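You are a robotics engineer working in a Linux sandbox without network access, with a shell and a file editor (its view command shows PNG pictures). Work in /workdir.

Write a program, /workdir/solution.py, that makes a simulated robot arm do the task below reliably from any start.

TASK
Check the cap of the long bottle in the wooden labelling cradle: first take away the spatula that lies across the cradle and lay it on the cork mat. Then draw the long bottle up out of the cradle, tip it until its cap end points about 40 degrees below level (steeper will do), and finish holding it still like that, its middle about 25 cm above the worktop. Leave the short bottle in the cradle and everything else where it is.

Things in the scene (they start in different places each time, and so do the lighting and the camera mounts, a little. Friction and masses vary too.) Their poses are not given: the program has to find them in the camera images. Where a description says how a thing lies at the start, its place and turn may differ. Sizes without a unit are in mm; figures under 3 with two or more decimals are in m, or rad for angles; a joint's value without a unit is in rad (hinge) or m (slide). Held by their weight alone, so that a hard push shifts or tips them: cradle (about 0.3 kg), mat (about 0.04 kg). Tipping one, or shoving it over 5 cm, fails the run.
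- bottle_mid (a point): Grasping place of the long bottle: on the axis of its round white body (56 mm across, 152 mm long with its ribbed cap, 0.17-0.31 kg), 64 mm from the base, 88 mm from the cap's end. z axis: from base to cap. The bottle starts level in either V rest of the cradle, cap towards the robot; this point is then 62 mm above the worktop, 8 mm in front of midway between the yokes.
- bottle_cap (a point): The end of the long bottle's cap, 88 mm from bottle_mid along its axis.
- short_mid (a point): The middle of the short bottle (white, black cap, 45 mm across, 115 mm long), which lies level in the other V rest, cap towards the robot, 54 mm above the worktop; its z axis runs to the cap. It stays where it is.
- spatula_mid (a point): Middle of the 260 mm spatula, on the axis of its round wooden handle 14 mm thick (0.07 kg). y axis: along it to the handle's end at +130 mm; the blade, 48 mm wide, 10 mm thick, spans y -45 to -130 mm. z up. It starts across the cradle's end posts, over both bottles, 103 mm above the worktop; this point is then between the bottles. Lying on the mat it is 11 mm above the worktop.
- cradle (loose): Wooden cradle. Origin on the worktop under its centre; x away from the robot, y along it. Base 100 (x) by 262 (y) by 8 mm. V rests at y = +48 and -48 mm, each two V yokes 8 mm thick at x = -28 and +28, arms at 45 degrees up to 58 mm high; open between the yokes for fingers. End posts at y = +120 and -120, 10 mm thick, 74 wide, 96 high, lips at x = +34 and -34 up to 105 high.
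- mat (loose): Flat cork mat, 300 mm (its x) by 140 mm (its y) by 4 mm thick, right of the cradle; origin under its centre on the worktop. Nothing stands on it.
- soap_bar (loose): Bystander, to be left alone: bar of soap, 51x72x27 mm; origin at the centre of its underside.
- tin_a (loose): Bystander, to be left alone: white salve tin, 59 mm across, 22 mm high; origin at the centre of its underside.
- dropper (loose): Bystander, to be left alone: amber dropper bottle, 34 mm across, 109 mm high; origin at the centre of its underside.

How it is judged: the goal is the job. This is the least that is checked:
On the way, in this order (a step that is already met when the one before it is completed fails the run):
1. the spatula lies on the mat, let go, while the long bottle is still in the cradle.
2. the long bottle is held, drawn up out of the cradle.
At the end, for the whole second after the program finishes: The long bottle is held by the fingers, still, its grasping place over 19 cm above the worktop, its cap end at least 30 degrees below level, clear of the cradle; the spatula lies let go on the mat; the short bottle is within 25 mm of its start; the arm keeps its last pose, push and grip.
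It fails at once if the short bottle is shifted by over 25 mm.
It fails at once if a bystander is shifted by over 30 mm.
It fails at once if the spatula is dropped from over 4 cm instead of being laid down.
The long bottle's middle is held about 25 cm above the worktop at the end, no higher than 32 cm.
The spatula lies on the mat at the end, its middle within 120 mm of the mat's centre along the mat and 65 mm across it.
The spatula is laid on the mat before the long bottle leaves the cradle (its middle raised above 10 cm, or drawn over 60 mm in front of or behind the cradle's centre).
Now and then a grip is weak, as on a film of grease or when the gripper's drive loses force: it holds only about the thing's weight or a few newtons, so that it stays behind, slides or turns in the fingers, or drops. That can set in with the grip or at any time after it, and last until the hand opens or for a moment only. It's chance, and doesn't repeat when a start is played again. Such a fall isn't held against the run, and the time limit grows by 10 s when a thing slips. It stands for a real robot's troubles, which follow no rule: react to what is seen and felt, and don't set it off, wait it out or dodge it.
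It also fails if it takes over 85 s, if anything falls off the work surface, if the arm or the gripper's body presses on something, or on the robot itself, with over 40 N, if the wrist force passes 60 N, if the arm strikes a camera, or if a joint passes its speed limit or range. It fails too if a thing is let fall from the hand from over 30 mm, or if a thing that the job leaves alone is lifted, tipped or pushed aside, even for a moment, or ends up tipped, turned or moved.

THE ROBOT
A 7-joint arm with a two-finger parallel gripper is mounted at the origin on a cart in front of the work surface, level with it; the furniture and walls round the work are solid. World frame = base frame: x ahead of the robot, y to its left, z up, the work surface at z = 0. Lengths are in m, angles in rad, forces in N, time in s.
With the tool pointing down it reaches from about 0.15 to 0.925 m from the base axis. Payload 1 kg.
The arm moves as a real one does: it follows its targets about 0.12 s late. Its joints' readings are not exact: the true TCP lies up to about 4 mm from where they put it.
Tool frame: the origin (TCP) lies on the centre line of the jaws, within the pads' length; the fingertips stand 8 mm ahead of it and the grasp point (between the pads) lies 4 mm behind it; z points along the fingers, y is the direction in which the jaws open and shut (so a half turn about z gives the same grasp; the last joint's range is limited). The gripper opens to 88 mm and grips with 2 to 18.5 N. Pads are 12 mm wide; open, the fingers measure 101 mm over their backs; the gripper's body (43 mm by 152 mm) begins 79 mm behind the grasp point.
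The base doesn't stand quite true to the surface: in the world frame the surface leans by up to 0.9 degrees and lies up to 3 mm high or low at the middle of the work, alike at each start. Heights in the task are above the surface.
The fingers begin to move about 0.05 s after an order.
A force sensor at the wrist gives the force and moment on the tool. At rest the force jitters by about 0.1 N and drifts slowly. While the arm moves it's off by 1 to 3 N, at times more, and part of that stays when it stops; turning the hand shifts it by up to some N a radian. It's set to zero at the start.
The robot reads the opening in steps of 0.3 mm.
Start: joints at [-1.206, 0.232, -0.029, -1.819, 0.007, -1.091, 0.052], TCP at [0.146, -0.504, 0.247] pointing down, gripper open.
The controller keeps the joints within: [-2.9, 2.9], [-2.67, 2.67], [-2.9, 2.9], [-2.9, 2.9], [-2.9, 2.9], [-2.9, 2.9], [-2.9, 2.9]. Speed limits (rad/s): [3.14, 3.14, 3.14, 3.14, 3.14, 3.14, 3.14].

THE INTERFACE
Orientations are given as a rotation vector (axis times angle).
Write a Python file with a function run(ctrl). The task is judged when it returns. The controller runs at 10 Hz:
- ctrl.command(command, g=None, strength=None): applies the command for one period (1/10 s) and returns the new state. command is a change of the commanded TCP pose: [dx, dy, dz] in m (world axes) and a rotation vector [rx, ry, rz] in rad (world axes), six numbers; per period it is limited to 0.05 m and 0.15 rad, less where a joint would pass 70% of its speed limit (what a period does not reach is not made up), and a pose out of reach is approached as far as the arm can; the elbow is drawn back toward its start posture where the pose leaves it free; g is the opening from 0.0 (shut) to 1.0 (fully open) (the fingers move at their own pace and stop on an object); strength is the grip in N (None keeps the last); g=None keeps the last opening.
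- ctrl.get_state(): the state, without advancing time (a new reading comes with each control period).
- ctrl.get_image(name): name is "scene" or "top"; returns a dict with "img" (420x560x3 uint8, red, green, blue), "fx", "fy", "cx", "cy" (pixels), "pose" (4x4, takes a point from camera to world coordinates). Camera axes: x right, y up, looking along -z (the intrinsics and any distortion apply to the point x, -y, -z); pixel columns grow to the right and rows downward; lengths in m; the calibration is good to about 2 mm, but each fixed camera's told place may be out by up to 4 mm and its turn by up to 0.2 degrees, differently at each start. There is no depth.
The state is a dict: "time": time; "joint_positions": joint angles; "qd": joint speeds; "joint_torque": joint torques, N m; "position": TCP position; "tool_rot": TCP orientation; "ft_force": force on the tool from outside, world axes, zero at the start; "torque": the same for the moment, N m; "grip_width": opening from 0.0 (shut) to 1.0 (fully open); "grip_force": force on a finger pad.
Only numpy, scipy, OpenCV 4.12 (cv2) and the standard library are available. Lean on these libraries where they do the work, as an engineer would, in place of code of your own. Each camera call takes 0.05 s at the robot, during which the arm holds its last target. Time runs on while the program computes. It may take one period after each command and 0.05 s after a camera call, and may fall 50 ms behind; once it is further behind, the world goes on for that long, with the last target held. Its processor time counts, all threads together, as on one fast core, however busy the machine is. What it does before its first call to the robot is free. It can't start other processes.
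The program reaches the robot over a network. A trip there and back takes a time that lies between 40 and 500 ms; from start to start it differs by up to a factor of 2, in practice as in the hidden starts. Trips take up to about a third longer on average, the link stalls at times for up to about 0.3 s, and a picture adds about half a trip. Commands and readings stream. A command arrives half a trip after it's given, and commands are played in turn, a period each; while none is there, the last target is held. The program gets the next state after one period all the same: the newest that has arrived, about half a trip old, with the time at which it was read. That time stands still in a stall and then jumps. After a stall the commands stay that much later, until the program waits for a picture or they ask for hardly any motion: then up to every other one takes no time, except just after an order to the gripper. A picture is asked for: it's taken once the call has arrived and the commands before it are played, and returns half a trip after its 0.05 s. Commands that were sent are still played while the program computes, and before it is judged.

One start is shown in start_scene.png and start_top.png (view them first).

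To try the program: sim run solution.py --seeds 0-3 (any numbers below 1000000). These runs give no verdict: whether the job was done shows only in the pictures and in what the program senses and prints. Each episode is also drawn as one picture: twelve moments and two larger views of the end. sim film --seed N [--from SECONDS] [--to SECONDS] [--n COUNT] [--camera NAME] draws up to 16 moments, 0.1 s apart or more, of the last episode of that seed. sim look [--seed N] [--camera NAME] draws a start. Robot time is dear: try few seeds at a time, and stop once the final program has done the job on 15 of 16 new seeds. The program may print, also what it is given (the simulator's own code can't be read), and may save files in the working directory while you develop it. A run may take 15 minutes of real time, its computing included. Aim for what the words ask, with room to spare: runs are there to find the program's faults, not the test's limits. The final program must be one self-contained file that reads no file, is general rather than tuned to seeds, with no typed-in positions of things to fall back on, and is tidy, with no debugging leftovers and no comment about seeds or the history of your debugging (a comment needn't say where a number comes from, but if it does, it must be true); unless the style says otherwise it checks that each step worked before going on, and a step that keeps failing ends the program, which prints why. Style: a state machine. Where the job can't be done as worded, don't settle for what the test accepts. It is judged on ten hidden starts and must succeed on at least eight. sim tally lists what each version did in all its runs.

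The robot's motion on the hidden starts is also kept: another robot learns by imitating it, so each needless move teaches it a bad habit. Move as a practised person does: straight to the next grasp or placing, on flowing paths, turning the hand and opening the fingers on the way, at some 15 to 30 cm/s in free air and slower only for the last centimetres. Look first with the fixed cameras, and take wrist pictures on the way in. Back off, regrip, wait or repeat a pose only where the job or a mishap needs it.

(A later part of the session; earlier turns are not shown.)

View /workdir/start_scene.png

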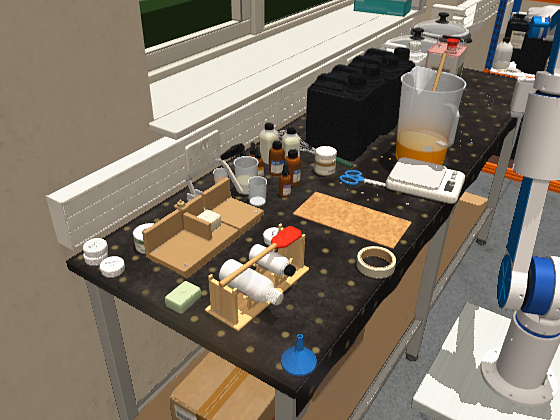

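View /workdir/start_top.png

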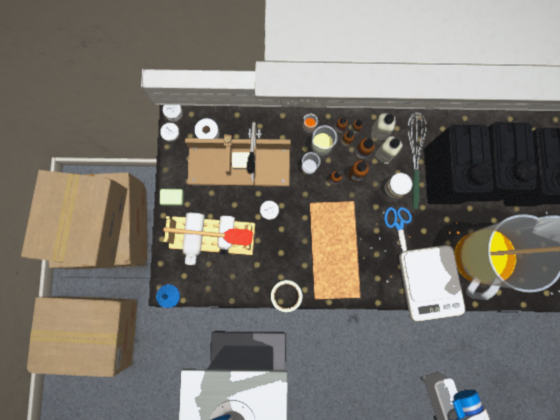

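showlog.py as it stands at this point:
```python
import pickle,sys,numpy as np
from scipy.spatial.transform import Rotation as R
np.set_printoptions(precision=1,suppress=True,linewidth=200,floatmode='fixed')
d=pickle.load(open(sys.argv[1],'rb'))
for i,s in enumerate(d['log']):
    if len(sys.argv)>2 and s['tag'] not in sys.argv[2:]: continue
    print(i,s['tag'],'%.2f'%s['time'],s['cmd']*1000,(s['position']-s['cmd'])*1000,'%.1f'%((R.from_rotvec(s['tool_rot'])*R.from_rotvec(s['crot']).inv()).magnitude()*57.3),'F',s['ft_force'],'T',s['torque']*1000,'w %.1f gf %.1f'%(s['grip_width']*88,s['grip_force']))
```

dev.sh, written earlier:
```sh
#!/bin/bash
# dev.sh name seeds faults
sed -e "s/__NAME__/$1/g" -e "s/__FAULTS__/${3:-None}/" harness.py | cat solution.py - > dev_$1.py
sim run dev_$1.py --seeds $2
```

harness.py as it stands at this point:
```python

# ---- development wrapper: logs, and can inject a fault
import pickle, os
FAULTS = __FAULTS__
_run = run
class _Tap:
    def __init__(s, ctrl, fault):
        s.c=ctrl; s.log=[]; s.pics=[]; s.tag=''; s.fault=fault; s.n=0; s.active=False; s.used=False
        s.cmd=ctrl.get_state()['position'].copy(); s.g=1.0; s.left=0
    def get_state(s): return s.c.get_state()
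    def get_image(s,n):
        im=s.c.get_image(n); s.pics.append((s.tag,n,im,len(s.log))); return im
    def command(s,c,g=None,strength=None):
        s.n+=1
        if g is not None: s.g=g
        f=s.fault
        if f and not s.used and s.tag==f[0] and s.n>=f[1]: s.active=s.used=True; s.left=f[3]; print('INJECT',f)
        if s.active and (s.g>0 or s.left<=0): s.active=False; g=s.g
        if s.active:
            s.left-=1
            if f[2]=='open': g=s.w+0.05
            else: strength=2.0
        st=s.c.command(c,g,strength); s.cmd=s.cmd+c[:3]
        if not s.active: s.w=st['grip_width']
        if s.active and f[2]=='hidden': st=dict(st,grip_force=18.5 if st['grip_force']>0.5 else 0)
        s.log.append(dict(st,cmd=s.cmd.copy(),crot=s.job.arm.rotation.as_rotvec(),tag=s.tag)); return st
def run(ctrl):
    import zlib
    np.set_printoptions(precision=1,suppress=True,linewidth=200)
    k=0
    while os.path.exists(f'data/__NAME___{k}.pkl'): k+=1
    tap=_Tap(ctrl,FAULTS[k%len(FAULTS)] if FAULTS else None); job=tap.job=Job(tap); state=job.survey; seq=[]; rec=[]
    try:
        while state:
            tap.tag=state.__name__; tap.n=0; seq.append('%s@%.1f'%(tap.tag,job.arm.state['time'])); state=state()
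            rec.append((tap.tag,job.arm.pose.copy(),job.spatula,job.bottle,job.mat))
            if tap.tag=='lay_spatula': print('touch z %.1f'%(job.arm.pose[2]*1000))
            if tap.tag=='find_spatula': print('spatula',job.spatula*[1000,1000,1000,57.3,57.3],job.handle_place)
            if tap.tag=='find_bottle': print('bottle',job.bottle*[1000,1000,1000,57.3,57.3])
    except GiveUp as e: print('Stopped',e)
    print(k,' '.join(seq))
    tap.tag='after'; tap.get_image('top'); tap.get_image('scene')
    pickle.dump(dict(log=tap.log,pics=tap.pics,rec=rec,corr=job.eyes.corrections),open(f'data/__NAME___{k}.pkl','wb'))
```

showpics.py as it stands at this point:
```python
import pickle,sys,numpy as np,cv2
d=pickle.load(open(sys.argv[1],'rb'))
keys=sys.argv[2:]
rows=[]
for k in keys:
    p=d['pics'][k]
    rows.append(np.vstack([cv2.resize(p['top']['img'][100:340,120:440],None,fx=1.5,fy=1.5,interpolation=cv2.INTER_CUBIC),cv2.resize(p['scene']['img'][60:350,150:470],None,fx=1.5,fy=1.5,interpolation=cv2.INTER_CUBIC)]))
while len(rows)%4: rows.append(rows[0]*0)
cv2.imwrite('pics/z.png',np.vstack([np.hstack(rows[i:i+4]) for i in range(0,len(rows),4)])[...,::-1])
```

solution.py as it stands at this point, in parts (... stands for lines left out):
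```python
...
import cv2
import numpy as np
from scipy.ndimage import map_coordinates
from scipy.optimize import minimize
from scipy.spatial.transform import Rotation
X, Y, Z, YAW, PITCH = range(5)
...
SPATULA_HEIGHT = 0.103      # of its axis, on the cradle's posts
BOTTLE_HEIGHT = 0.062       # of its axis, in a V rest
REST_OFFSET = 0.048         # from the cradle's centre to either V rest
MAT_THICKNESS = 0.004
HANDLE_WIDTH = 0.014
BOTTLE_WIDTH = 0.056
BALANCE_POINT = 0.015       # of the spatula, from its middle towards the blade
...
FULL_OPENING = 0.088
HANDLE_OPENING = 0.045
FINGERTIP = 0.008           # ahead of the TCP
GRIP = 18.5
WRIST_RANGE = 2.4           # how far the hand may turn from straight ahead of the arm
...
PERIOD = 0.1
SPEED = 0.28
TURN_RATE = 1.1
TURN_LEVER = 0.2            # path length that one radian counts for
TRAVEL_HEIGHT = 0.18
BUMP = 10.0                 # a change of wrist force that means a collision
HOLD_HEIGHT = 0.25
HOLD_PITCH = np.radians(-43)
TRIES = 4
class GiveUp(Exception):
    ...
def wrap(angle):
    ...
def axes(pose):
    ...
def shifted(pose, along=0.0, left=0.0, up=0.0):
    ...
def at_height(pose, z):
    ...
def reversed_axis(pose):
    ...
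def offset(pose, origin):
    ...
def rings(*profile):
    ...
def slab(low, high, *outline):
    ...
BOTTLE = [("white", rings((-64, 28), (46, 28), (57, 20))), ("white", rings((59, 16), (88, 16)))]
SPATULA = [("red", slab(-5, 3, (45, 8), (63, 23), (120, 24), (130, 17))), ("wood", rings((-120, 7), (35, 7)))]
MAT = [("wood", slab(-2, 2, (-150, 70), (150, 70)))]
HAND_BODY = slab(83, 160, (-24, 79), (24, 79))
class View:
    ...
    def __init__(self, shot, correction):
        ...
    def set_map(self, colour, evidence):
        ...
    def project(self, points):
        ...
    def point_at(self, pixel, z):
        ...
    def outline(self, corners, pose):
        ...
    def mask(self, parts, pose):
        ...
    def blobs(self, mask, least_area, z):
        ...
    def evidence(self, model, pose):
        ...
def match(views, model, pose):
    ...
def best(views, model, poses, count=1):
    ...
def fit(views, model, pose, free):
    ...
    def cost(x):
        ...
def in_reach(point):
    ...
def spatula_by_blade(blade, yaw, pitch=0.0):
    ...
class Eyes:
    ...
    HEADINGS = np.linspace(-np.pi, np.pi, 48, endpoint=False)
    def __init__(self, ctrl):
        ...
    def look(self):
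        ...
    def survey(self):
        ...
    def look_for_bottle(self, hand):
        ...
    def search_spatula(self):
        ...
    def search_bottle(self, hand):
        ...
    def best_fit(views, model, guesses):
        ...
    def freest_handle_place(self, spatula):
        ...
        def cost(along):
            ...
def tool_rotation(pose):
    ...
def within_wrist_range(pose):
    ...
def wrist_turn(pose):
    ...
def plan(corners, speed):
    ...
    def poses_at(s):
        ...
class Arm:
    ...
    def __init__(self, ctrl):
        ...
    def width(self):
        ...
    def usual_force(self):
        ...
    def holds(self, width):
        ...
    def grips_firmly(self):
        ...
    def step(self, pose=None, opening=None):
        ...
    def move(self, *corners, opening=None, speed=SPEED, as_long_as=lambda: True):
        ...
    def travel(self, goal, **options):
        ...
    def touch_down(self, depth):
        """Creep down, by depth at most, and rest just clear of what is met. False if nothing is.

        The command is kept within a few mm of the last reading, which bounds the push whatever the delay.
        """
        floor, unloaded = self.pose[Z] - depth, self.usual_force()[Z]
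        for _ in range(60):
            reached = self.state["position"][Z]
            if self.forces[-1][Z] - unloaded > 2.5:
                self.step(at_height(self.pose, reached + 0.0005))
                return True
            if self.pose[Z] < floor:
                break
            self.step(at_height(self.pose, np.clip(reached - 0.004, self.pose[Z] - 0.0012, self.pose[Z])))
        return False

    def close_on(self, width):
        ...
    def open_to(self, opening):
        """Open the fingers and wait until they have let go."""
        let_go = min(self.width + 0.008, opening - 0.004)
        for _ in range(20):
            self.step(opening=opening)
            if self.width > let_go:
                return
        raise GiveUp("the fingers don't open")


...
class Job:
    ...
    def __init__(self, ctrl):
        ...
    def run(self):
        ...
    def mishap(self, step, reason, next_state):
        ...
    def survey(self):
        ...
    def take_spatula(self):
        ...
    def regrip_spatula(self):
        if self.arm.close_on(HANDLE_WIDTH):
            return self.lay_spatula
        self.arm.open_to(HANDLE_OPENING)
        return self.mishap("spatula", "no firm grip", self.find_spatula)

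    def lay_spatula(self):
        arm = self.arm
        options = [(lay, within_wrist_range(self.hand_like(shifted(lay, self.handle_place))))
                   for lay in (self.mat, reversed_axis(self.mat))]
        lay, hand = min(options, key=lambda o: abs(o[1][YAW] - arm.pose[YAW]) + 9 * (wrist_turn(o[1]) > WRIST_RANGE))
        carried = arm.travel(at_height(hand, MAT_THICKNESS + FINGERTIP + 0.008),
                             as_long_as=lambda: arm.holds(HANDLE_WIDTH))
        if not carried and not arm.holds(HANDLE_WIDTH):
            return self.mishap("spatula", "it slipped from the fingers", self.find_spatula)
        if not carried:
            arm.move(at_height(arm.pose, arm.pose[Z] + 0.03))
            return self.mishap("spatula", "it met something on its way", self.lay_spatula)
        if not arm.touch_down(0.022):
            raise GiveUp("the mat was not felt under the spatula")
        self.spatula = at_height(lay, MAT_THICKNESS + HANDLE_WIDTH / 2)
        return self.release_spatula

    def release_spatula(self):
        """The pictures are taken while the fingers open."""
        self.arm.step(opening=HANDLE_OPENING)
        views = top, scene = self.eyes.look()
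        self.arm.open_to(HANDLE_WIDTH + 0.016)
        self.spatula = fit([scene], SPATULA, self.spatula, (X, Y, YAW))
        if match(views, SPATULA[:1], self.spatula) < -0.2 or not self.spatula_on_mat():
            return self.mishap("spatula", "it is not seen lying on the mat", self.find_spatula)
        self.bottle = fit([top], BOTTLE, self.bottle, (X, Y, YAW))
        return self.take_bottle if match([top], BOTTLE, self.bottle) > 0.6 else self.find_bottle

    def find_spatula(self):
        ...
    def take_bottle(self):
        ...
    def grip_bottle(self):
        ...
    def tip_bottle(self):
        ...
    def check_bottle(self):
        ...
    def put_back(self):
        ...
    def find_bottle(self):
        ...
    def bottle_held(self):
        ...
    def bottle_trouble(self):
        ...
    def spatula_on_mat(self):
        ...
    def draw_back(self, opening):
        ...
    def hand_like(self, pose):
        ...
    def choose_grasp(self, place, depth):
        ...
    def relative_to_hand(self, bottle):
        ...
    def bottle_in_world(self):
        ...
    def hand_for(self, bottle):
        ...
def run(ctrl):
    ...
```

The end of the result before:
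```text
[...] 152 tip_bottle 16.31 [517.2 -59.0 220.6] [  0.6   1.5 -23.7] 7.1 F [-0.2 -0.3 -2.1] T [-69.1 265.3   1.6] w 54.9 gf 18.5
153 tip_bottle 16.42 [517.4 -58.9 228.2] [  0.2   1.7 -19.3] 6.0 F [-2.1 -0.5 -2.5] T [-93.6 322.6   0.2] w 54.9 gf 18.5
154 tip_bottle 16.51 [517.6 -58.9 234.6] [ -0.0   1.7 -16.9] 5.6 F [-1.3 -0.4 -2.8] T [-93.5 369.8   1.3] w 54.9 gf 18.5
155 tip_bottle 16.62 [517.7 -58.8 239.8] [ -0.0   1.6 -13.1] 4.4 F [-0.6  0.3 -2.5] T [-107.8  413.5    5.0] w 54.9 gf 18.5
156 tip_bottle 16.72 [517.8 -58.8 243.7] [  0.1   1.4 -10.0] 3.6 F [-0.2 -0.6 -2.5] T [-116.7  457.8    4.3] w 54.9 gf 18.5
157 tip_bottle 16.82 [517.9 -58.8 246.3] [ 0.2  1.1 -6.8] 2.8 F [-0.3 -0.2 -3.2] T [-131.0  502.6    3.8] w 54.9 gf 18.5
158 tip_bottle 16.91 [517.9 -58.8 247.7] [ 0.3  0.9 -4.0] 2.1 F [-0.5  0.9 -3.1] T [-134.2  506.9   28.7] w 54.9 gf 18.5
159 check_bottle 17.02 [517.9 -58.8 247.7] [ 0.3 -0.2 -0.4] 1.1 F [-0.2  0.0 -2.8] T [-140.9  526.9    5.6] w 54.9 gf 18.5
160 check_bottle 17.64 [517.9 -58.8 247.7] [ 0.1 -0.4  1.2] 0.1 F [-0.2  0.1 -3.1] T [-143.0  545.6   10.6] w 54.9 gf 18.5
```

```bash
cd /workdir; python3 - <<'E'
s=open('solution.py').read()
def rep(a,b):
    global s
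    assert s.count(a)==1,(s.count(a),a)
    s=s.replace(a,b)
rep('''        lay, hand = min(options, key=lambda o: abs(o[1][YAW] - arm.pose[YAW]) + 9 * (wrist_turn(o[1]) > WRIST_RANGE))
        carried = arm.travel(at_height(hand, MAT_THICKNESS + FINGERTIP + 0.008),''','''        lay, hand = min(options, key=lambda option: wrist_turn(option[1]))
        carried = arm.travel(at_height(hand, MAT_THICKNESS + FINGERTIP + 0.003),''')
rep('''        if not arm.touch_down(0.022):
            raise''','''        if not arm.touch_down(0.018):
            raise''')
rep("reached - 0.004,","reached - 0.005,")
rep("self.arm.open_to(HANDLE_WIDTH + 0.016)","self.arm.open_to(HANDLE_OPENING)")
rep('''        let_go = min(self.width + 0.008, opening - 0.004)
        for _ in range(20):
            self.step(opening=opening)
            if self.width > let_go:
                return
''','''        self.state = self.ctrl.get_state()
        for _ in range(20):
            if self.width > opening - 0.015:
                return
            self.step(opening=opening)
''')
open('solution.py','w').write(s)
h=open('harness.py').read()
h=h.replace('''    k=0
    while os.path.exists(f'data/__NAME___{k}.pkl'): k+=1
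    tap=_Tap(ctrl,FAULTS[k%len(FAULTS)] if FAULTS else None)''','''    tap=_Tap(ctrl,FAULTS)''')
h=h.replace("    print(k,' '","    k='%03d'%(zlib.crc32(tap.pics[0][2]['pose'].tobytes())%1000)\n    print(k,' '")
open('harness.py','w').write(h)
E
(./dev.sh f1 5 "('lay_spatula',1,'open',6)" > o1 & ./dev.sh f2 6 "('lay_spatula',9,'open',3)" > o2 & ./dev.sh f3 7 "('tip_bottle',4,'hidden',99)" > o3 & ./dev.sh f4 8 "('tip_bottle',13,'hidden',2)" > o4 & wait); cat o1 o2 o3 o4
```

```text
seed 5: ran (24.28 s, 0.28 s of it while the program computed)
  peaks (forces smoothed over 0.04 s; joint_speed as a share of its limit): {'wrist_N': 11.04, 'joint_speed': 0.55}
  printed:
    INJECT ('lay_spatula', 1, 'open', 6)
    5.5 s, spatula: it slipped from the fingers
    touch z 180.0
    spatula [523.9  22.4 102.7 -83.8  -0.6] 0.015
    touch z 7.5
    Done: the long bottle is held 25 cm up, its cap 44 degrees below level.
    612 survey@0.0 take_spatula@0.0 lay_spatula@4.3 find_spatula@5.5 take_spatula@7.4 lay_spatula@10.8 release_spatula@15.3 take_bottle@16.0 grip_bottle@19.2 tip_bottle@19.7 check_bottle@21.5
seed 5 drawn, picture: /workdir/pics/film_18_5.png
1 run
seed 6: ran (24.18 s, 0.29 s of it while the program computed)
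  peaks (forces smoothed over 0.04 s; joint_speed as a share of its limit): {'wrist_N': 17.65, 'joint_speed': 0.6}
  printed:
    INJECT ('lay_spatula', 9, 'open', 3)
    6.2 s, spatula: it slipped from the fingers
    touch z 180.0
    spatula [ 517.8 -141.2   66.6 -104.4  -30.4] 0.015
    touch z 11.5
    Done: the long bottle is held 25 cm up, its cap 44 degrees below level.
    402 survey@0.0 take_spatula@0.0 lay_spatula@4.5 find_spatula@6.2 take_spatula@8.2 lay_spatula@12.0 release_spatula@15.9 take_bottle@16.6 grip_bottle@19.3 tip_bottle@19.8 check_bottle@21.6
seed 6 drawn, picture: /workdir/pics/film_21_6.png
1 run
seed 7: ran (18.21 s, 0.05 s of it while the program computed)
  peaks (forces smoothed over 0.04 s; joint_speed as a share of its limit): {'wrist_N': 11.73, 'joint_speed': 0.45}
  printed:
    touch z 7.9
    INJECT ('tip_bottle', 4, 'hidden', 99)
    Done: the long bottle is held 25 cm up, its cap 45 degrees below level.
    496 survey@0.0 take_spatula@0.0 lay_spatula@4.5 release_spatula@9.1 take_bottle@9.8 grip_bottle@12.6 tip_bottle@13.3 check_bottle@15.1
seed 7 drawn, picture: /workdir/pics/film_20_7.png
1 run
seed 8: ran (40.63 s, 0.97 s of it while the program computed)
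  peaks (forces smoothed over 0.04 s; joint_speed as a share of its limit): {'wrist_N': 12.4, 'joint_speed': 0.46}
  printed:
    5.8 s, spatula: it slipped from the fingers
    touch z 183.7
    spatula [588.1  76.5 103.9 -86.4  -1. ] 0.015
    touch z 7.5
    16.7 s, spatula: it is not seen lying on the mat
    spatula [ 532.1 -307.7   16.5   -5.    -4.6] 0.015
    bottle [ 587.7   31.9   62.7 -177.5    1. ]
    INJECT ('tip_bottle', 13, 'hidden', 2)
    26.1 s, bottle: the grip weakened or the bottle caught on something
    bottle [ 588.7   29.6   62.8 -177.3    0.9]
    Done: the long bottle is held 25 cm up, its cap 46 degrees below level.
    076 survey@0.0 take_spatula@0.0 lay_spatula@4.9 find_spatula@5.8 take_spatula@7.7 lay_spatula@11.4 release_spatula@15.9 find_spatula@16.7 find_bottle@19.4 take_bottle@19.4 grip_bottle@23.9 tip_bottle@24.4 put_back@26.1 find_bottle@29.9 take_bottle@32.2 grip_bottle@35.4 tip_bottle@35.9 check_bottle@37.7
seed 8 drawn, picture: /workdir/pics/film_19_8.png
1 run
```

View /workdir/pics/film_19_8.png

View /workdir/pics/film_21_6.png

```bash
cd /workdir; python3 showlog.py data/f4_076.pkl | cut -c1-150 | sed -n '36,58p;205,275p'; cat > sp2.py <<'E'
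import pickle,sys,numpy as np,cv2
cols=[]
for a in sys.argv[1:]:
    f,tags=a.split(':'); d=pickle.load(open(f'data/{f}.pkl','rb')); P=d['pics']
    for i in range(0,len(P)-1,2):
        if P[i][0] in tags.split(',') :
            im=np.vstack([cv2.resize(P[i][2]['img'][120:320,130:390],None,fx=1.85,fy=1.85,interpolation=cv2.INTER_CUBIC),cv2.resize(P[i+1][2]['img'][130:350,170:430],None,fx=1.85,fy=1.85,interpolation=cv2.INTER_CUBIC)])
            cv2.putText(im,f+' '+P[i][0],(5,20),0,0.6,(0,255,0),2); cols.append(im)
while len(cols)%4: cols.append(cols[0]*0)
cv2.imwrite('pics/z.png',np.vstack([np.hstack(cols[i:i+4]) for i in range(0,len(cols),4)])[...,::-1])
E
python3 sp2.py f4_076:release_spatula,find_spatula,find_bottle f2_402:survey,find_spatula,after
```

View /workdir/pics/z.png

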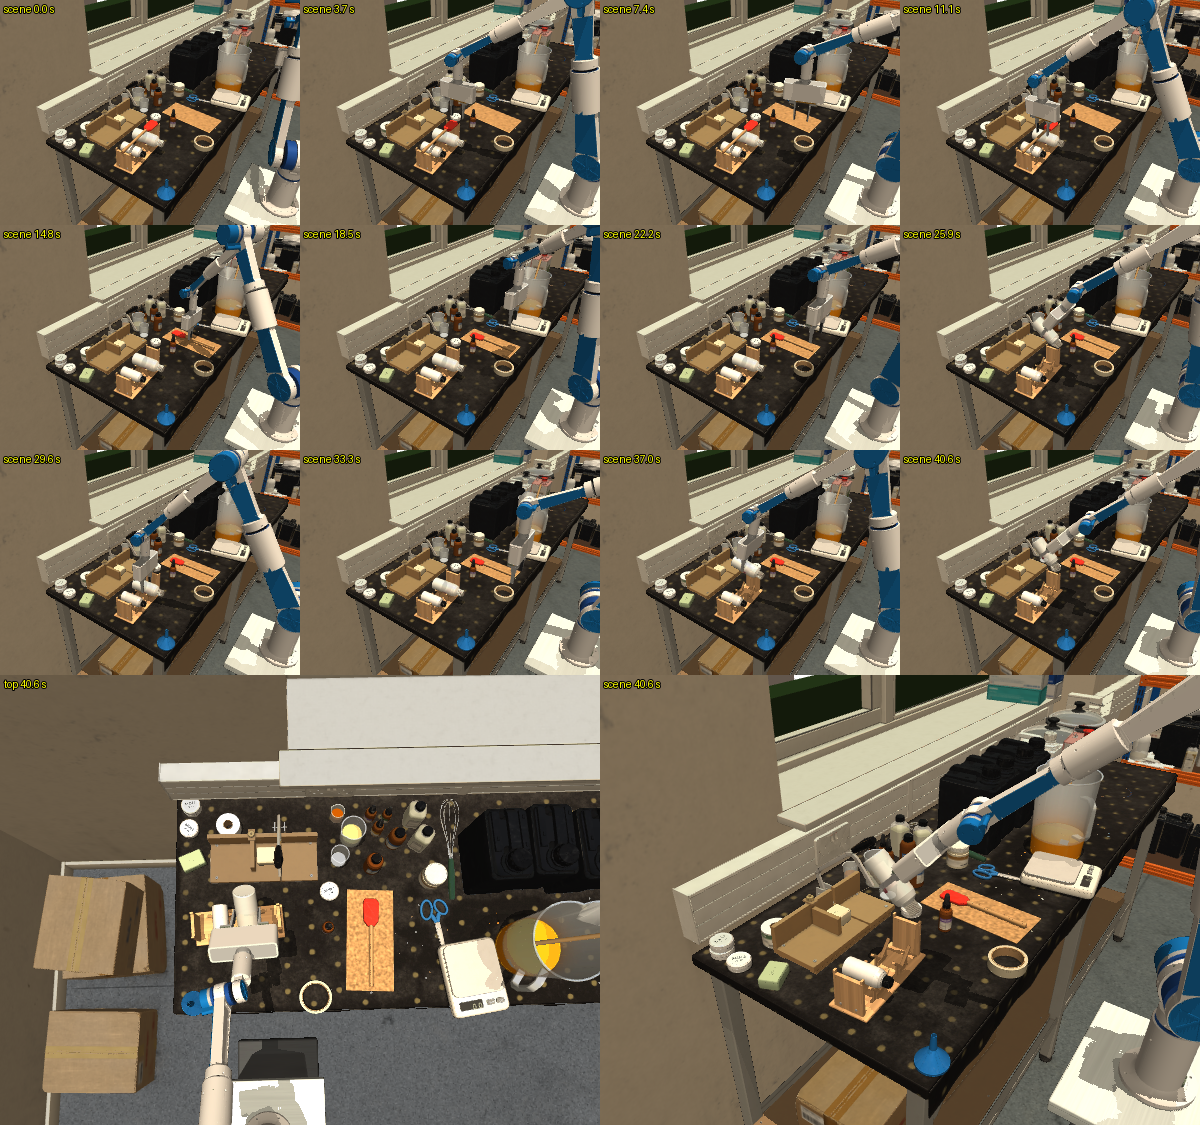

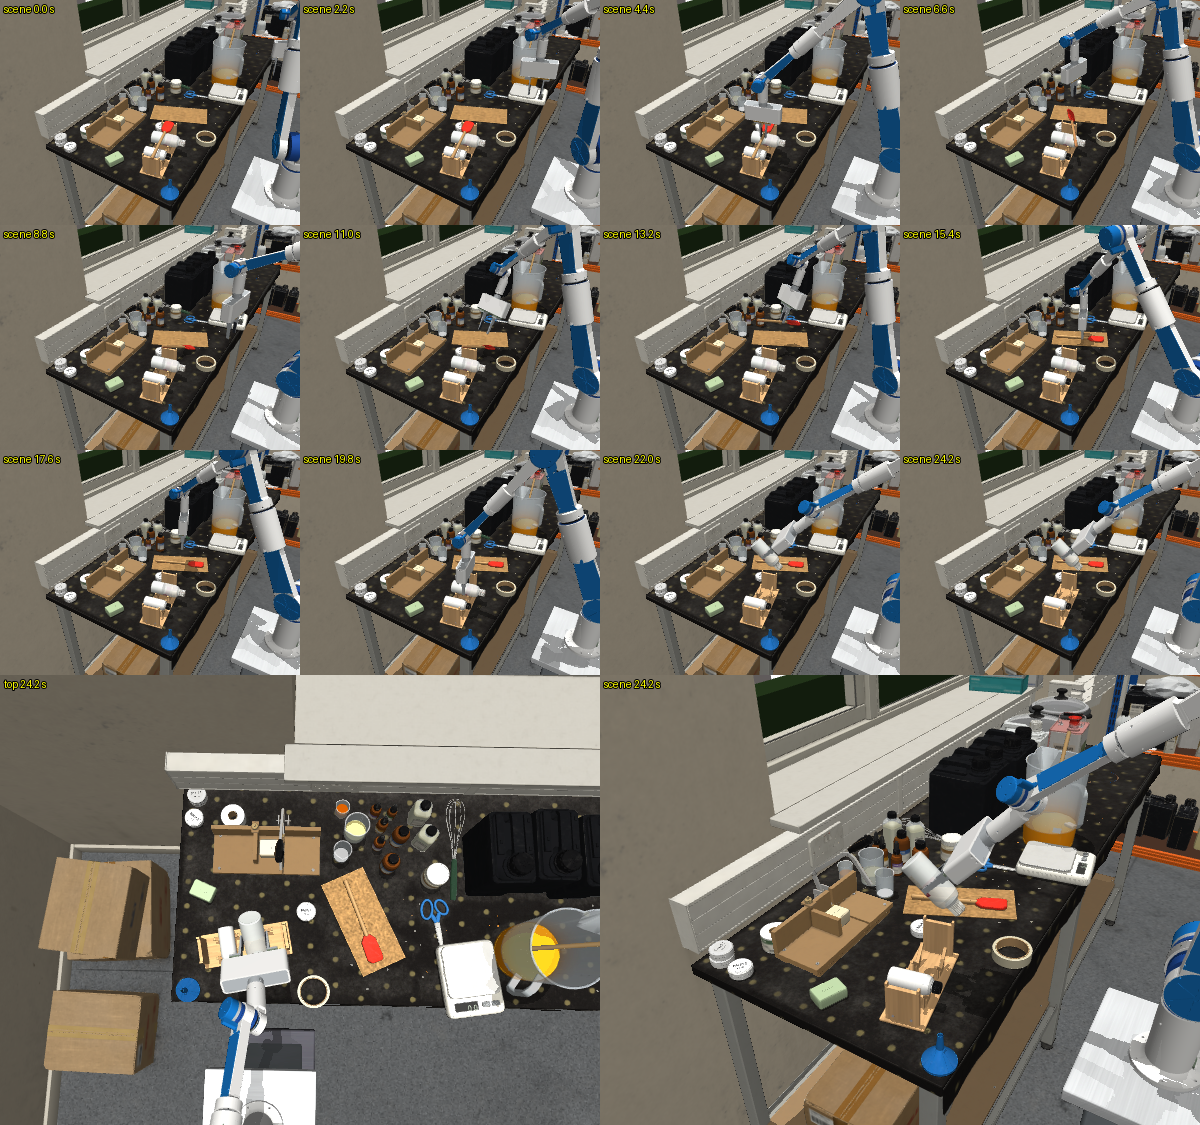

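```text
35 take_spatula 4.18 [590.1  61.0 102.0] [-1.0 -1.6 34.1] 0.1 F [ 0.1  0.4 -0.0] T [  6.7 -13.9   5.8] w 44.9 gf 0.0
36 take_spatula 4.28 [590.1  61.0 102.0] [ 0.5 -0.8 24.0] 0.1 F [-0.0  0.4 -0.6] T [  4.4 -11.1   2.4] w 44.9 gf 0.0
37 take_spatula 4.38 [590.1  61.0 102.0] [ 0.3 -1.0 13.9] 0.1 F [-0.4  1.1 -0.2] T [ 0.1 -7.1  8.1] w 44.9 gf 0.0
38 take_spatula 4.48 [590.1  61.0 102.0] [ 0.2 -0.9  7.2] 0.1 F [-0.2 -0.2 -0.1] T [ 1.3  2.7 -1.4] w 44.9 gf 0.0
39 take_spatula 4.58 [590.1  61.0 102.0] [ 0.1 -0.8  2.9] 0.1 F [0.0 0.1 0.3] T [4.4 0.6 2.7] w 44.9 gf 0.0
40 take_spatula 4.68 [590.1  61.0 102.0] [-0.1 -0.7  1.1] 0.1 F [-0.1  0.4 -0.0] T [-0.8  9.8  4.7] w 33.6 gf 0.0
41 take_spatula 4.78 [590.1  61.0 102.0] [-0.6 -0.7  0.5] 0.1 F [-0.3  0.3  0.0] T [   6.2 -121.2  -11.9] w 15.6 gf 0.7
42 take_spatula 4.88 [590.1  61.0 102.0] [-0.7 -0.7  0.5] 0.1 F [-0.1  0.1  0.4] T [-0.3 -5.1  8.8] w 12.6 gf 18.5
43 lay_spatula 4.99 [590.1  61.0 106.3] [-0.7 -0.7 -3.8] 0.1 F [-0.5  0.2  0.5] T [-14.4  44.6   9.6] w 13.0 gf 13.9
44 lay_spatula 5.09 [590.1  61.0 115.0] [ -0.5  -0.6 -12.5] 0.1 F [-0.2  0.3  0.2] T [-13.9  24.1  16.8] w 13.3 gf 1.9
45 lay_spatula 5.18 [590.1  61.0 128.2] [ -0.3  -0.5 -25.7] 0.1 F [-0.3  0.2 -0.0] T [ 0.5 21.5  8.9] w 13.3 gf 1.8
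46 lay_spatula 5.28 [589.9  58.0 145.4] [  0.1   2.5 -42.8] 0.1 F [-0.2  0.5 -0.3] T [ 3.8 19.0 11.5] w 13.3 gf 1.8
47 lay_spatula 5.38 [588.8  47.3 162.7] [  1.3  13.3 -59.2] 0.6 F [-0.3 -0.1 -0.7] T [  3.1 -15.5  -8.5] w 13.3 gf 1.8
48 lay_spatula 5.48 [586.9  28.3 174.2] [  2.9  32.2 -65.1] 3.0 F [-0.3 -0.2 -0.5] T [ 14.1 -19.9 -11.6] w 13.3 gf 1.8
49 lay_spatula 5.58 [584.5   3.9 179.3] [  5.7  56.6 -59.1] 7.0 F [-0.5 -0.2 -0.1] T [10.7  9.5 15.3] w 3.3 gf 0.0
50 lay_spatula 5.68 [583.0 -10.7 182.4] [  7.1  70.3 -47.1] 11.8 F [-0.5  0.3 -0.6] T [ 22.1 -15.9   2.8] w 0.3 gf 0.0
51 lay_spatula 5.78 [582.4 -16.8 183.7] [  7.4  71.1 -31.1] 13.4 F [ 0.4  1.3 -0.1] T [31.5  1.2  6.6] w 0.3 gf 0.0
52 find_spatula 5.88 [578.3 -16.7 184.6] [ 10.6  56.4 -17.0] 11.8 F [-0.5  0.9 -0.1] T [24.0 -6.3  5.9] w 0.3 gf 0.0
53 find_spatula 5.98 [570.0 -16.5 186.4] [17.3 35.4 -9.2] 7.5 F [ 0.9 -0.9 -0.7] T [-8.7 -6.5 13.5] w 0.3 gf 0.0
54 find_spatula 6.08 [557.3 -16.1 189.2] [28.4 15.0 -6.6] 3.8 F [-0.5 -1.1  0.1] T [-29.5   1.6   9.4] w 0.3 gf 0.0
55 find_spatula 6.19 [540.4 -15.6 192.9] [44.0  2.7 -7.6] 1.3 F [-0.1  0.2  0.3] T [-25.2  10.6  -6.8] w 0.7 gf 0.0
56 find_spatula 6.28 [519.2 -15.0 197.6] [ 63.3  -0.6 -11.2] 0.4 F [ 0.1  0.0 -0.2] T [  6.2 -14.8  -3.5] w 12.0 gf 0.0
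57 find_spatula 6.38 [493.7 -14.3 203.1] [ 81.9  -2.5 -16.2] 0.2 F [ 0.5  0.3 -0.0] T [  6.0 -22.5   0.1] w 29.9 gf 0.0
204 tip_bottle 24.65 [589.6  32.0  82.4] [ -0.4   0.2 -24.0] 0.1 F [ 1.6  1.2 -1.2] T [217.0 -48.3 -28.1] w 54.9 gf 18.5
205 tip_bottle 24.75 [589.7  32.0  99.1] [ -1.5  -0.8 -39.2] 0.2 F [ 0.8  0.1 -2.7] T [  3.8  -6.1 -21.8] w 54.9 gf 18.5
206 tip_bottle 24.87 [589.7  32.0 118.4] [ -1.6  -1.6 -49.4] 0.4 F [ 1.0 -0.1 -1.8] T [  1.3 -16.7 -14.7] w 54.9 gf 18.5
207 tip_bottle 24.96 [589.9  32.0 137.8] [ -0.9  -1.3 -56.8] 1.4 F [ 1.7  0.5 -2.0] T [ 15.4 -28.7  -7.3] w 54.9 gf 18.5
208 tip_bottle 25.07 [590.1  32.0 157.2] [ -0.2  -0.9 -57.9] 3.2 F [ 2.7  0.7 -2.6] T [ -1.5 -21.8 -16.7] w 54.9 gf 18.5
209 tip_bottle 25.16 [590.5  32.1 175.7] [  0.4  -0.7 -58.7] 5.8 F [ 1.7  0.0 -2.7] T [ 1.4  1.2 -9.0] w 54.9 gf 18.5
210 tip_bottle 25.26 [590.8  32.1 190.4] [  1.4  -0.6 -53.3] 8.5 F [ 2.5  1.3 -1.4] T [  8.1   4.8 -11.9] w 54.9 gf 18.5
211 tip_bottle 25.36 [591.2  32.1 202.2] [  1.5  -0.6 -45.7] 10.2 F [ 2.8  0.0 -1.6] T [-2.1 49.9 -7.8] w 54.9 gf 18.5
212 tip_bottle 25.47 [591.5  32.1 212.2] [  1.2  -0.5 -35.9] 10.3 F [ 1.9  1.5 -1.8] T [  3.1 107.1 -12.4] w 54.9 gf 18.5
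213 tip_bottle 25.57 [591.8  32.1 220.9] [  0.9  -0.6 -29.4] 9.8 F [ 1.6 -0.2 -2.1] T [ -2.9 174.2 -10.0] w 54.9 gf 18.5
214 tip_bottle 25.65 [592.0  32.1 228.5] [  0.5  -0.7 -26.6] 9.7 F [ 1.6  0.4 -1.5] T [ 15.8 236.1  -6.5] w 54.9 gf 18.5
215 tip_bottle 25.75 [592.2  32.1 234.8] [  0.2  -0.9 -22.6] 8.5 F [ 0.9 -0.3 -1.2] T [ -1.8 264.2   1.7] w 54.9 gf 18.5
216 tip_bottle 25.87 [592.4  32.1 239.9] [  0.1  -1.0 -17.2] 6.7 F [ 0.9 -0.4 -0.9] T [-17.5 305.1 -20.7] w 55.2 gf 2.0
217 tip_bottle 25.97 [592.5  32.1 242.9] [  0.1  -1.1 -12.7] 5.5 F [ 0.7  0.2 -1.1] T [-15.9 352.3 -14.2] w 54.9 gf 18.6
218 tip_bottle 26.06 [592.5  32.1 244.2] [ 0.2 -1.1 -8.1] 4.2 F [ 1.4  0.4 -1.1] T [ -4.8 364.2  -6.8] w 54.9 gf 18.5
219 put_back 26.06 [592.4  32.1 241.8] [ 0.2 -1.1 -5.7] 4.8 F [ 1.4  0.4 -1.1] T [ -4.8 364.2  -6.8] w 54.9 gf 18.5
220 put_back 26.26 [592.3  32.1 237.0] [ 0.2 -1.2  7.4] 0.1 F [ 0.3 -0.2 -2.0] T [ -0.5 404.2 -17.6] w 54.9 gf 18.5
221 put_back 26.36 [592.1  32.1 229.7] [ 0.5 -1.0 16.1] 2.8 F [ 1.1  0.4 -1.3] T [-15.3 406.8 -14.4] w 54.9 gf 18.5
222 put_back 26.46 [591.9  32.1 220.0] [ 0.3 -1.1 25.5] 5.6 F [ 1.2  0.0 -1.2] T [-13.4 378.6  -8.4] w 54.9 gf 18.5
223 put_back 26.56 [591.5  32.1 207.7] [-0.5 -1.3 33.9] 8.3 F [ 0.3  0.3 -1.6] T [ -8.0 415.9  -9.5] w 54.9 gf 18.5
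224 put_back 26.66 [591.1  32.1 193.1] [ 0.0 -0.9 43.4] 11.2 F [ 0.8  0.7 -1.4] T [-15.3 371.7  -2.3] w 54.9 gf 18.5
225 put_back 26.76 [590.7  32.1 177.5] [ 0.4 -1.1 51.7] 14.0 F [ 0.6  0.5 -0.9] T [ -3.8 343.9 -18.0] w 54.9 gf 18.5
226 put_back 26.87 [590.4  32.1 161.8] [ 0.6 -1.2 56.7] 15.6 F [ 0.9  1.2 -1.0] T [  8.8 313.7  -3.6] w 54.9 gf 18.5
227 put_back 26.94 [590.1  32.0 146.1] [ 0.8 -1.3 63.2] 17.0 F [ 0.7  0.3 -0.9] T [ -9.7 283.7  -3.9] w 54.9 gf 18.5
228 put_back 27.06 [589.9  32.0 130.6] [ 1.1 -1.1 62.3] 14.7 F [ 1.2 -0.5 -1.7] T [  5.1 216.4   5.4] w 54.9 gf 18.5
229 put_back 27.16 [589.8  32.0 115.7] [ 1.5 -0.9 61.9] 12.3 F [ 1.7  0.0 -1.9] T [ -1.8 145.6 -18.5] w 54.9 gf 18.5
230 put_back 27.26 [589.7  32.0 102.1] [ 1.5 -0.8 59.9] 9.6 F [ 1.1  0.9 -1.6] T [ -4.8 100.4 -15.7] w 54.9 gf 18.5
231 put_back 27.36 [589.6  32.0  90.2] [ 1.4 -0.7 56.0] 6.8 F [ 2.3  0.0 -1.4] T [16.0 54.5 -6.3] w 54.9 gf 18.5
232 put_back 27.46 [589.6  32.0  80.5] [ 1.2 -0.7 50.2] 4.1 F [ 1.4  0.8 -1.5] T [ 16.3  23.0 -12.9] w 54.9 gf 18.5
233 put_back 27.56 [589.6  32.0  73.2] [ 1.0 -0.7 42.7] 2.1 F [ 1.6  0.7 -1.7] T [17.0 14.4 -3.3] w 54.9 gf 18.5
234 put_back 27.66 [589.6  32.0  68.3] [ 0.4 -0.6 34.1] 0.8 F [ 0.6  0.4 -1.5] T [ -2.3  25.4 -15.6] w 54.9 gf 18.5
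235 put_back 27.76 [589.6  32.0  65.6] [ 1.1 -0.4 25.4] 0.4 F [ 0.8  0.6 -2.0] T [  4.6 -26.6 -14.0] w 54.9 gf 18.5
236 put_back 27.85 [589.6  32.0  65.6] [ 1.3 -0.3 16.9] 0.3 F [ 1.4  0.3 -1.9] T [ -1.7 -14.3 -12.7] w 54.9 gf 18.5
237 put_back 27.96 [589.6  32.0  65.6] [ 0.7 -0.2  8.8] 0.2 F [ 0.8  0.2 -1.9] T [  3.1 -19.9  -8.9] w 54.9 gf 18.5
238 put_back 28.06 [589.6  32.0  65.6] [ 0.4 -0.1  3.8] 0.1 F [ 0.9  0.1 -2.1] T [  7.4 -20.4 -18.2] w 54.9 gf 18.5
239 put_back 28.16 [589.6  32.0  64.5] [ 0.2 -0.4  2.6] 0.1 F [ 1.2 -0.0 -1.9] T [-11.3 -29.4  -2.2] w 54.9 gf 18.5
240 put_back 28.25 [589.6  32.0  63.3] [ 0.3 -0.5  3.5] 0.1 F [ 1.1  0.2 -1.9] T [  8.8 -16.7 -27.2] w 54.9 gf 18.5
241 put_back 28.36 [589.6  32.0  62.1] [ 0.3 -0.5  4.6] 0.1 F [ 1.1  0.1 -1.8] T [ -4.4 -12.8 -19.5] w 54.9 gf 18.5
242 put_back 28.46 [589.6  32.0  61.7] [ 0.3 -0.4  4.6] 0.1 F [ 1.1  0.2 -1.7] T [  9.3 -33.0 -18.1] w 54.9 gf 18.5
243 put_back 28.56 [589.6  32.0  61.3] [ 0.4 -0.4  4.0] 0.1 F [ 1.3 -0.0 -1.9] T [  3.4 -16.2 -18.0] w 54.9 gf 18.5
244 put_back 28.67 [589.6  32.0  60.3] [ 0.1 -0.4  3.5] 0.1 F [ 1.3  0.3 -1.9] T [  7.0 -23.4  -6.9] w 54.9 gf 18.5
245 put_back 28.76 [589.6  32.0  59.1] [ 0.0 -0.4  3.8] 0.1 F [ 1.2  0.1 -1.9] T [ 17.3 -19.4 -30.8] w 54.9 gf 18.5
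246 put_back 28.83 [589.6  32.0  57.9] [ 0.0 -0.5  4.6] 0.1 F [ 1.2  0.3 -1.6] T [  7.6 -33.0 -22.2] w 54.9 gf 18.5
247 put_back 28.97 [589.6  32.0  57.4] [ 0.2 -0.5  4.4] 0.1 F [ 1.2  0.4 -1.4] T [ 11.4 -18.3 -24.1] w 54.9 gf 18.5
248 put_back 29.06 [589.6  32.0  56.8] [ 0.1 -0.5  4.1] 0.1 F [ 1.4 -0.0 -2.0] T [ -1.3 -14.7 -17.0] w 54.9 gf 18.5
249 put_back 29.17 [589.6  32.0  55.9] [ 0.2 -0.1  3.9] 0.1 F [ 1.2  1.1 -0.5] T [140.0  43.7 -29.5] w 54.9 gf 18.5
250 put_back 29.27 [589.6  32.0  54.7] [0.4 0.3 4.4] 0.2 F [1.1 1.2 1.1] T [175.1  68.3 -43.4] w 54.9 gf 18.5
251 put_back 29.36 [589.6  32.0  59.6] [ 0.7  0.3 -0.8] 0.2 F [1.1 1.5 2.0] T [233.0 112.6 -41.0] w 54.9 gf 18.5
252 put_back 29.46 [589.6  32.0  59.6] [ 0.9  0.3 -1.2] 0.2 F [0.8 1.8 5.7] T [312.5 183.5 -39.7] w 54.9 gf 18.5
253 put_back 29.55 [589.6  32.0  59.6] [ 1.0  0.4 -1.3] 0.3 F [-0.6  2.1  9.6] T [369.5 438.2  14.8] w 54.9 gf 18.5
254 put_back 29.66 [589.6  32.0  59.6] [ 1.0  0.4 -1.3] 0.3 F [1.0 1.9 6.3] T [302.5 173.1   2.8] w 54.9 gf 18.5
255 put_back 29.76 [589.6  32.0  59.6] [-0.0 -0.5 -1.2] 0.1 F [1.2 0.4 0.1] T [-0.1  4.1 -8.2] w 62.5 gf 0.0
256 put_back 29.86 [589.6  32.0  59.6] [-0.4 -1.1 -1.0] 0.1 F [ 1.3 -0.2 -0.1] T [ -6.1  -5.5 -19.6] w 79.8 gf 0.0
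257 find_bottle 29.96 [589.6  32.0  63.7] [-0.5 -1.1 -4.7] 0.0 F [ 1.3  0.1 -0.1] T [-8.4 -4.9 -2.2] w 87.1 gf 0.0
258 find_bottle 30.07 [589.6  32.0  72.1] [ -0.5  -1.1 -12.7] 0.1 F [1.2 0.3 0.1] T [-11.2   6.6   3.0] w 87.8 gf 0.0
259 find_bottle 30.16 [589.6  32.0  84.8] [ -0.5  -1.1 -25.1] 0.1 F [1.3 0.1 0.1] T [  6.9  -8.7 -14.0] w 88.1 gf 0.0
260 find_bottle 30.26 [589.5  32.0 101.8] [ -0.9  -0.9 -41.1] 0.0 F [ 1.1 -0.1 -0.4] T [  7.0   5.2 -19.2] w 88.1 gf 0.0
261 find_bottle 30.36 [587.0  31.9 122.9] [  1.7  -0.6 -57.4] 0.0 F [ 0.8 -0.2 -0.1] T [ -9.5 -16.8  -5.4] w 88.1 gf 0.0
262 find_bottle 30.46 [578.7  31.4 147.1] [ 10.3  -0.1 -72.3] 0.0 F [1.0 0.5 0.1] T [-7.1  6.7 -9.1] w 88.1 gf 0.0
263 find_bottle 30.56 [562.8  30.6 169.2] [ 26.5   0.9 -80.8] 0.0 F [ 1.7 -0.3 -0.9] T [-8.3 -3.3 -5.9] w 88.1 gf 0.0
264 find_bottle 30.65 [541.0  29.4 185.5] [ 48.0   2.1 -81.2] 0.0 F [ 2.2 -0.0 -0.2] T [ -0.2 -15.9 -20.5] w 88.1 gf 0.0
265 find_bottle 30.77 [515.9  28.0 196.1] [ 69.0   3.2 -67.0] 0.0 F [ 2.2  0.1 -1.3] T [  9.7 -13.9 -10.2] w 88.1 gf 0.0
266 find_bottle 30.86 [489.3  26.6 202.6] [ 88.1   4.3 -51.6] 0.1 F [ 1.2  0.9 -0.3] T [  2.0 -33.4 -29.6] w 88.1 gf 0.0
267 find_bottle 30.97 [462.7  25.1 208.7] [ 97.6   4.9 -34.6] 0.2 F [1.3 0.7 0.3] T [ -9.3  -9.4 -18.2] w 88.1 gf 0.0
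268 find_bottle 31.06 [436.0  23.7 214.7] [104.2   5.3 -26.3] 0.2 F [ 1.9  0.6 -0.1] T [  0.9  -8.1 -24.7] w 88.1 gf 0.0
269 find_bottle 31.16 [410.2  22.3 220.5] [105.0   5.3 -21.5] 0.2 F [ 1.8  0.5 -0.1] T [  1.3 -15.5 -16.2] w 88.1 gf 0.0
270 find_bottle 31.27 [386.7  21.0 225.8] [ 99.6   5.0 -19.2] 0.1 F [ 1.0 -0.1  0.0] T [  0.4  -2.1 -11.6] w 88.1 gf 0.0
271 find_bottle 31.37 [365.5  19.8 230.6] [ 94.0   4.7 -17.9] 0.1 F [ 2.1  0.1 -0.0] T [ -9.3   3.4 -14.0] w 88.1 gf 0.0
272 find_bottle 31.47 [346.6  18.8 234.9] [ 86.4   4.5 -16.2] 0.1 F [ 2.3 -0.4 -0.4] T [  2.4   2.7 -18.9] w 88.1 gf 0.0
273 find_bottle 31.56 [330.0  17.9 238.6] [ 79.7   4.1 -14.7] 0.1 F [ 3.0 -0.1  0.8] T [ -6.4   5.8 -11.0] w 88.1 gf 0.0
274 find_bottle 31.66 [315.8  17.2 241.8] [ 70.6   3.6 -12.7] 0.1 F [ 1.8  0.2 -0.3] T [ -6.7  19.0 -19.1] w 88.1 gf 0.0
```

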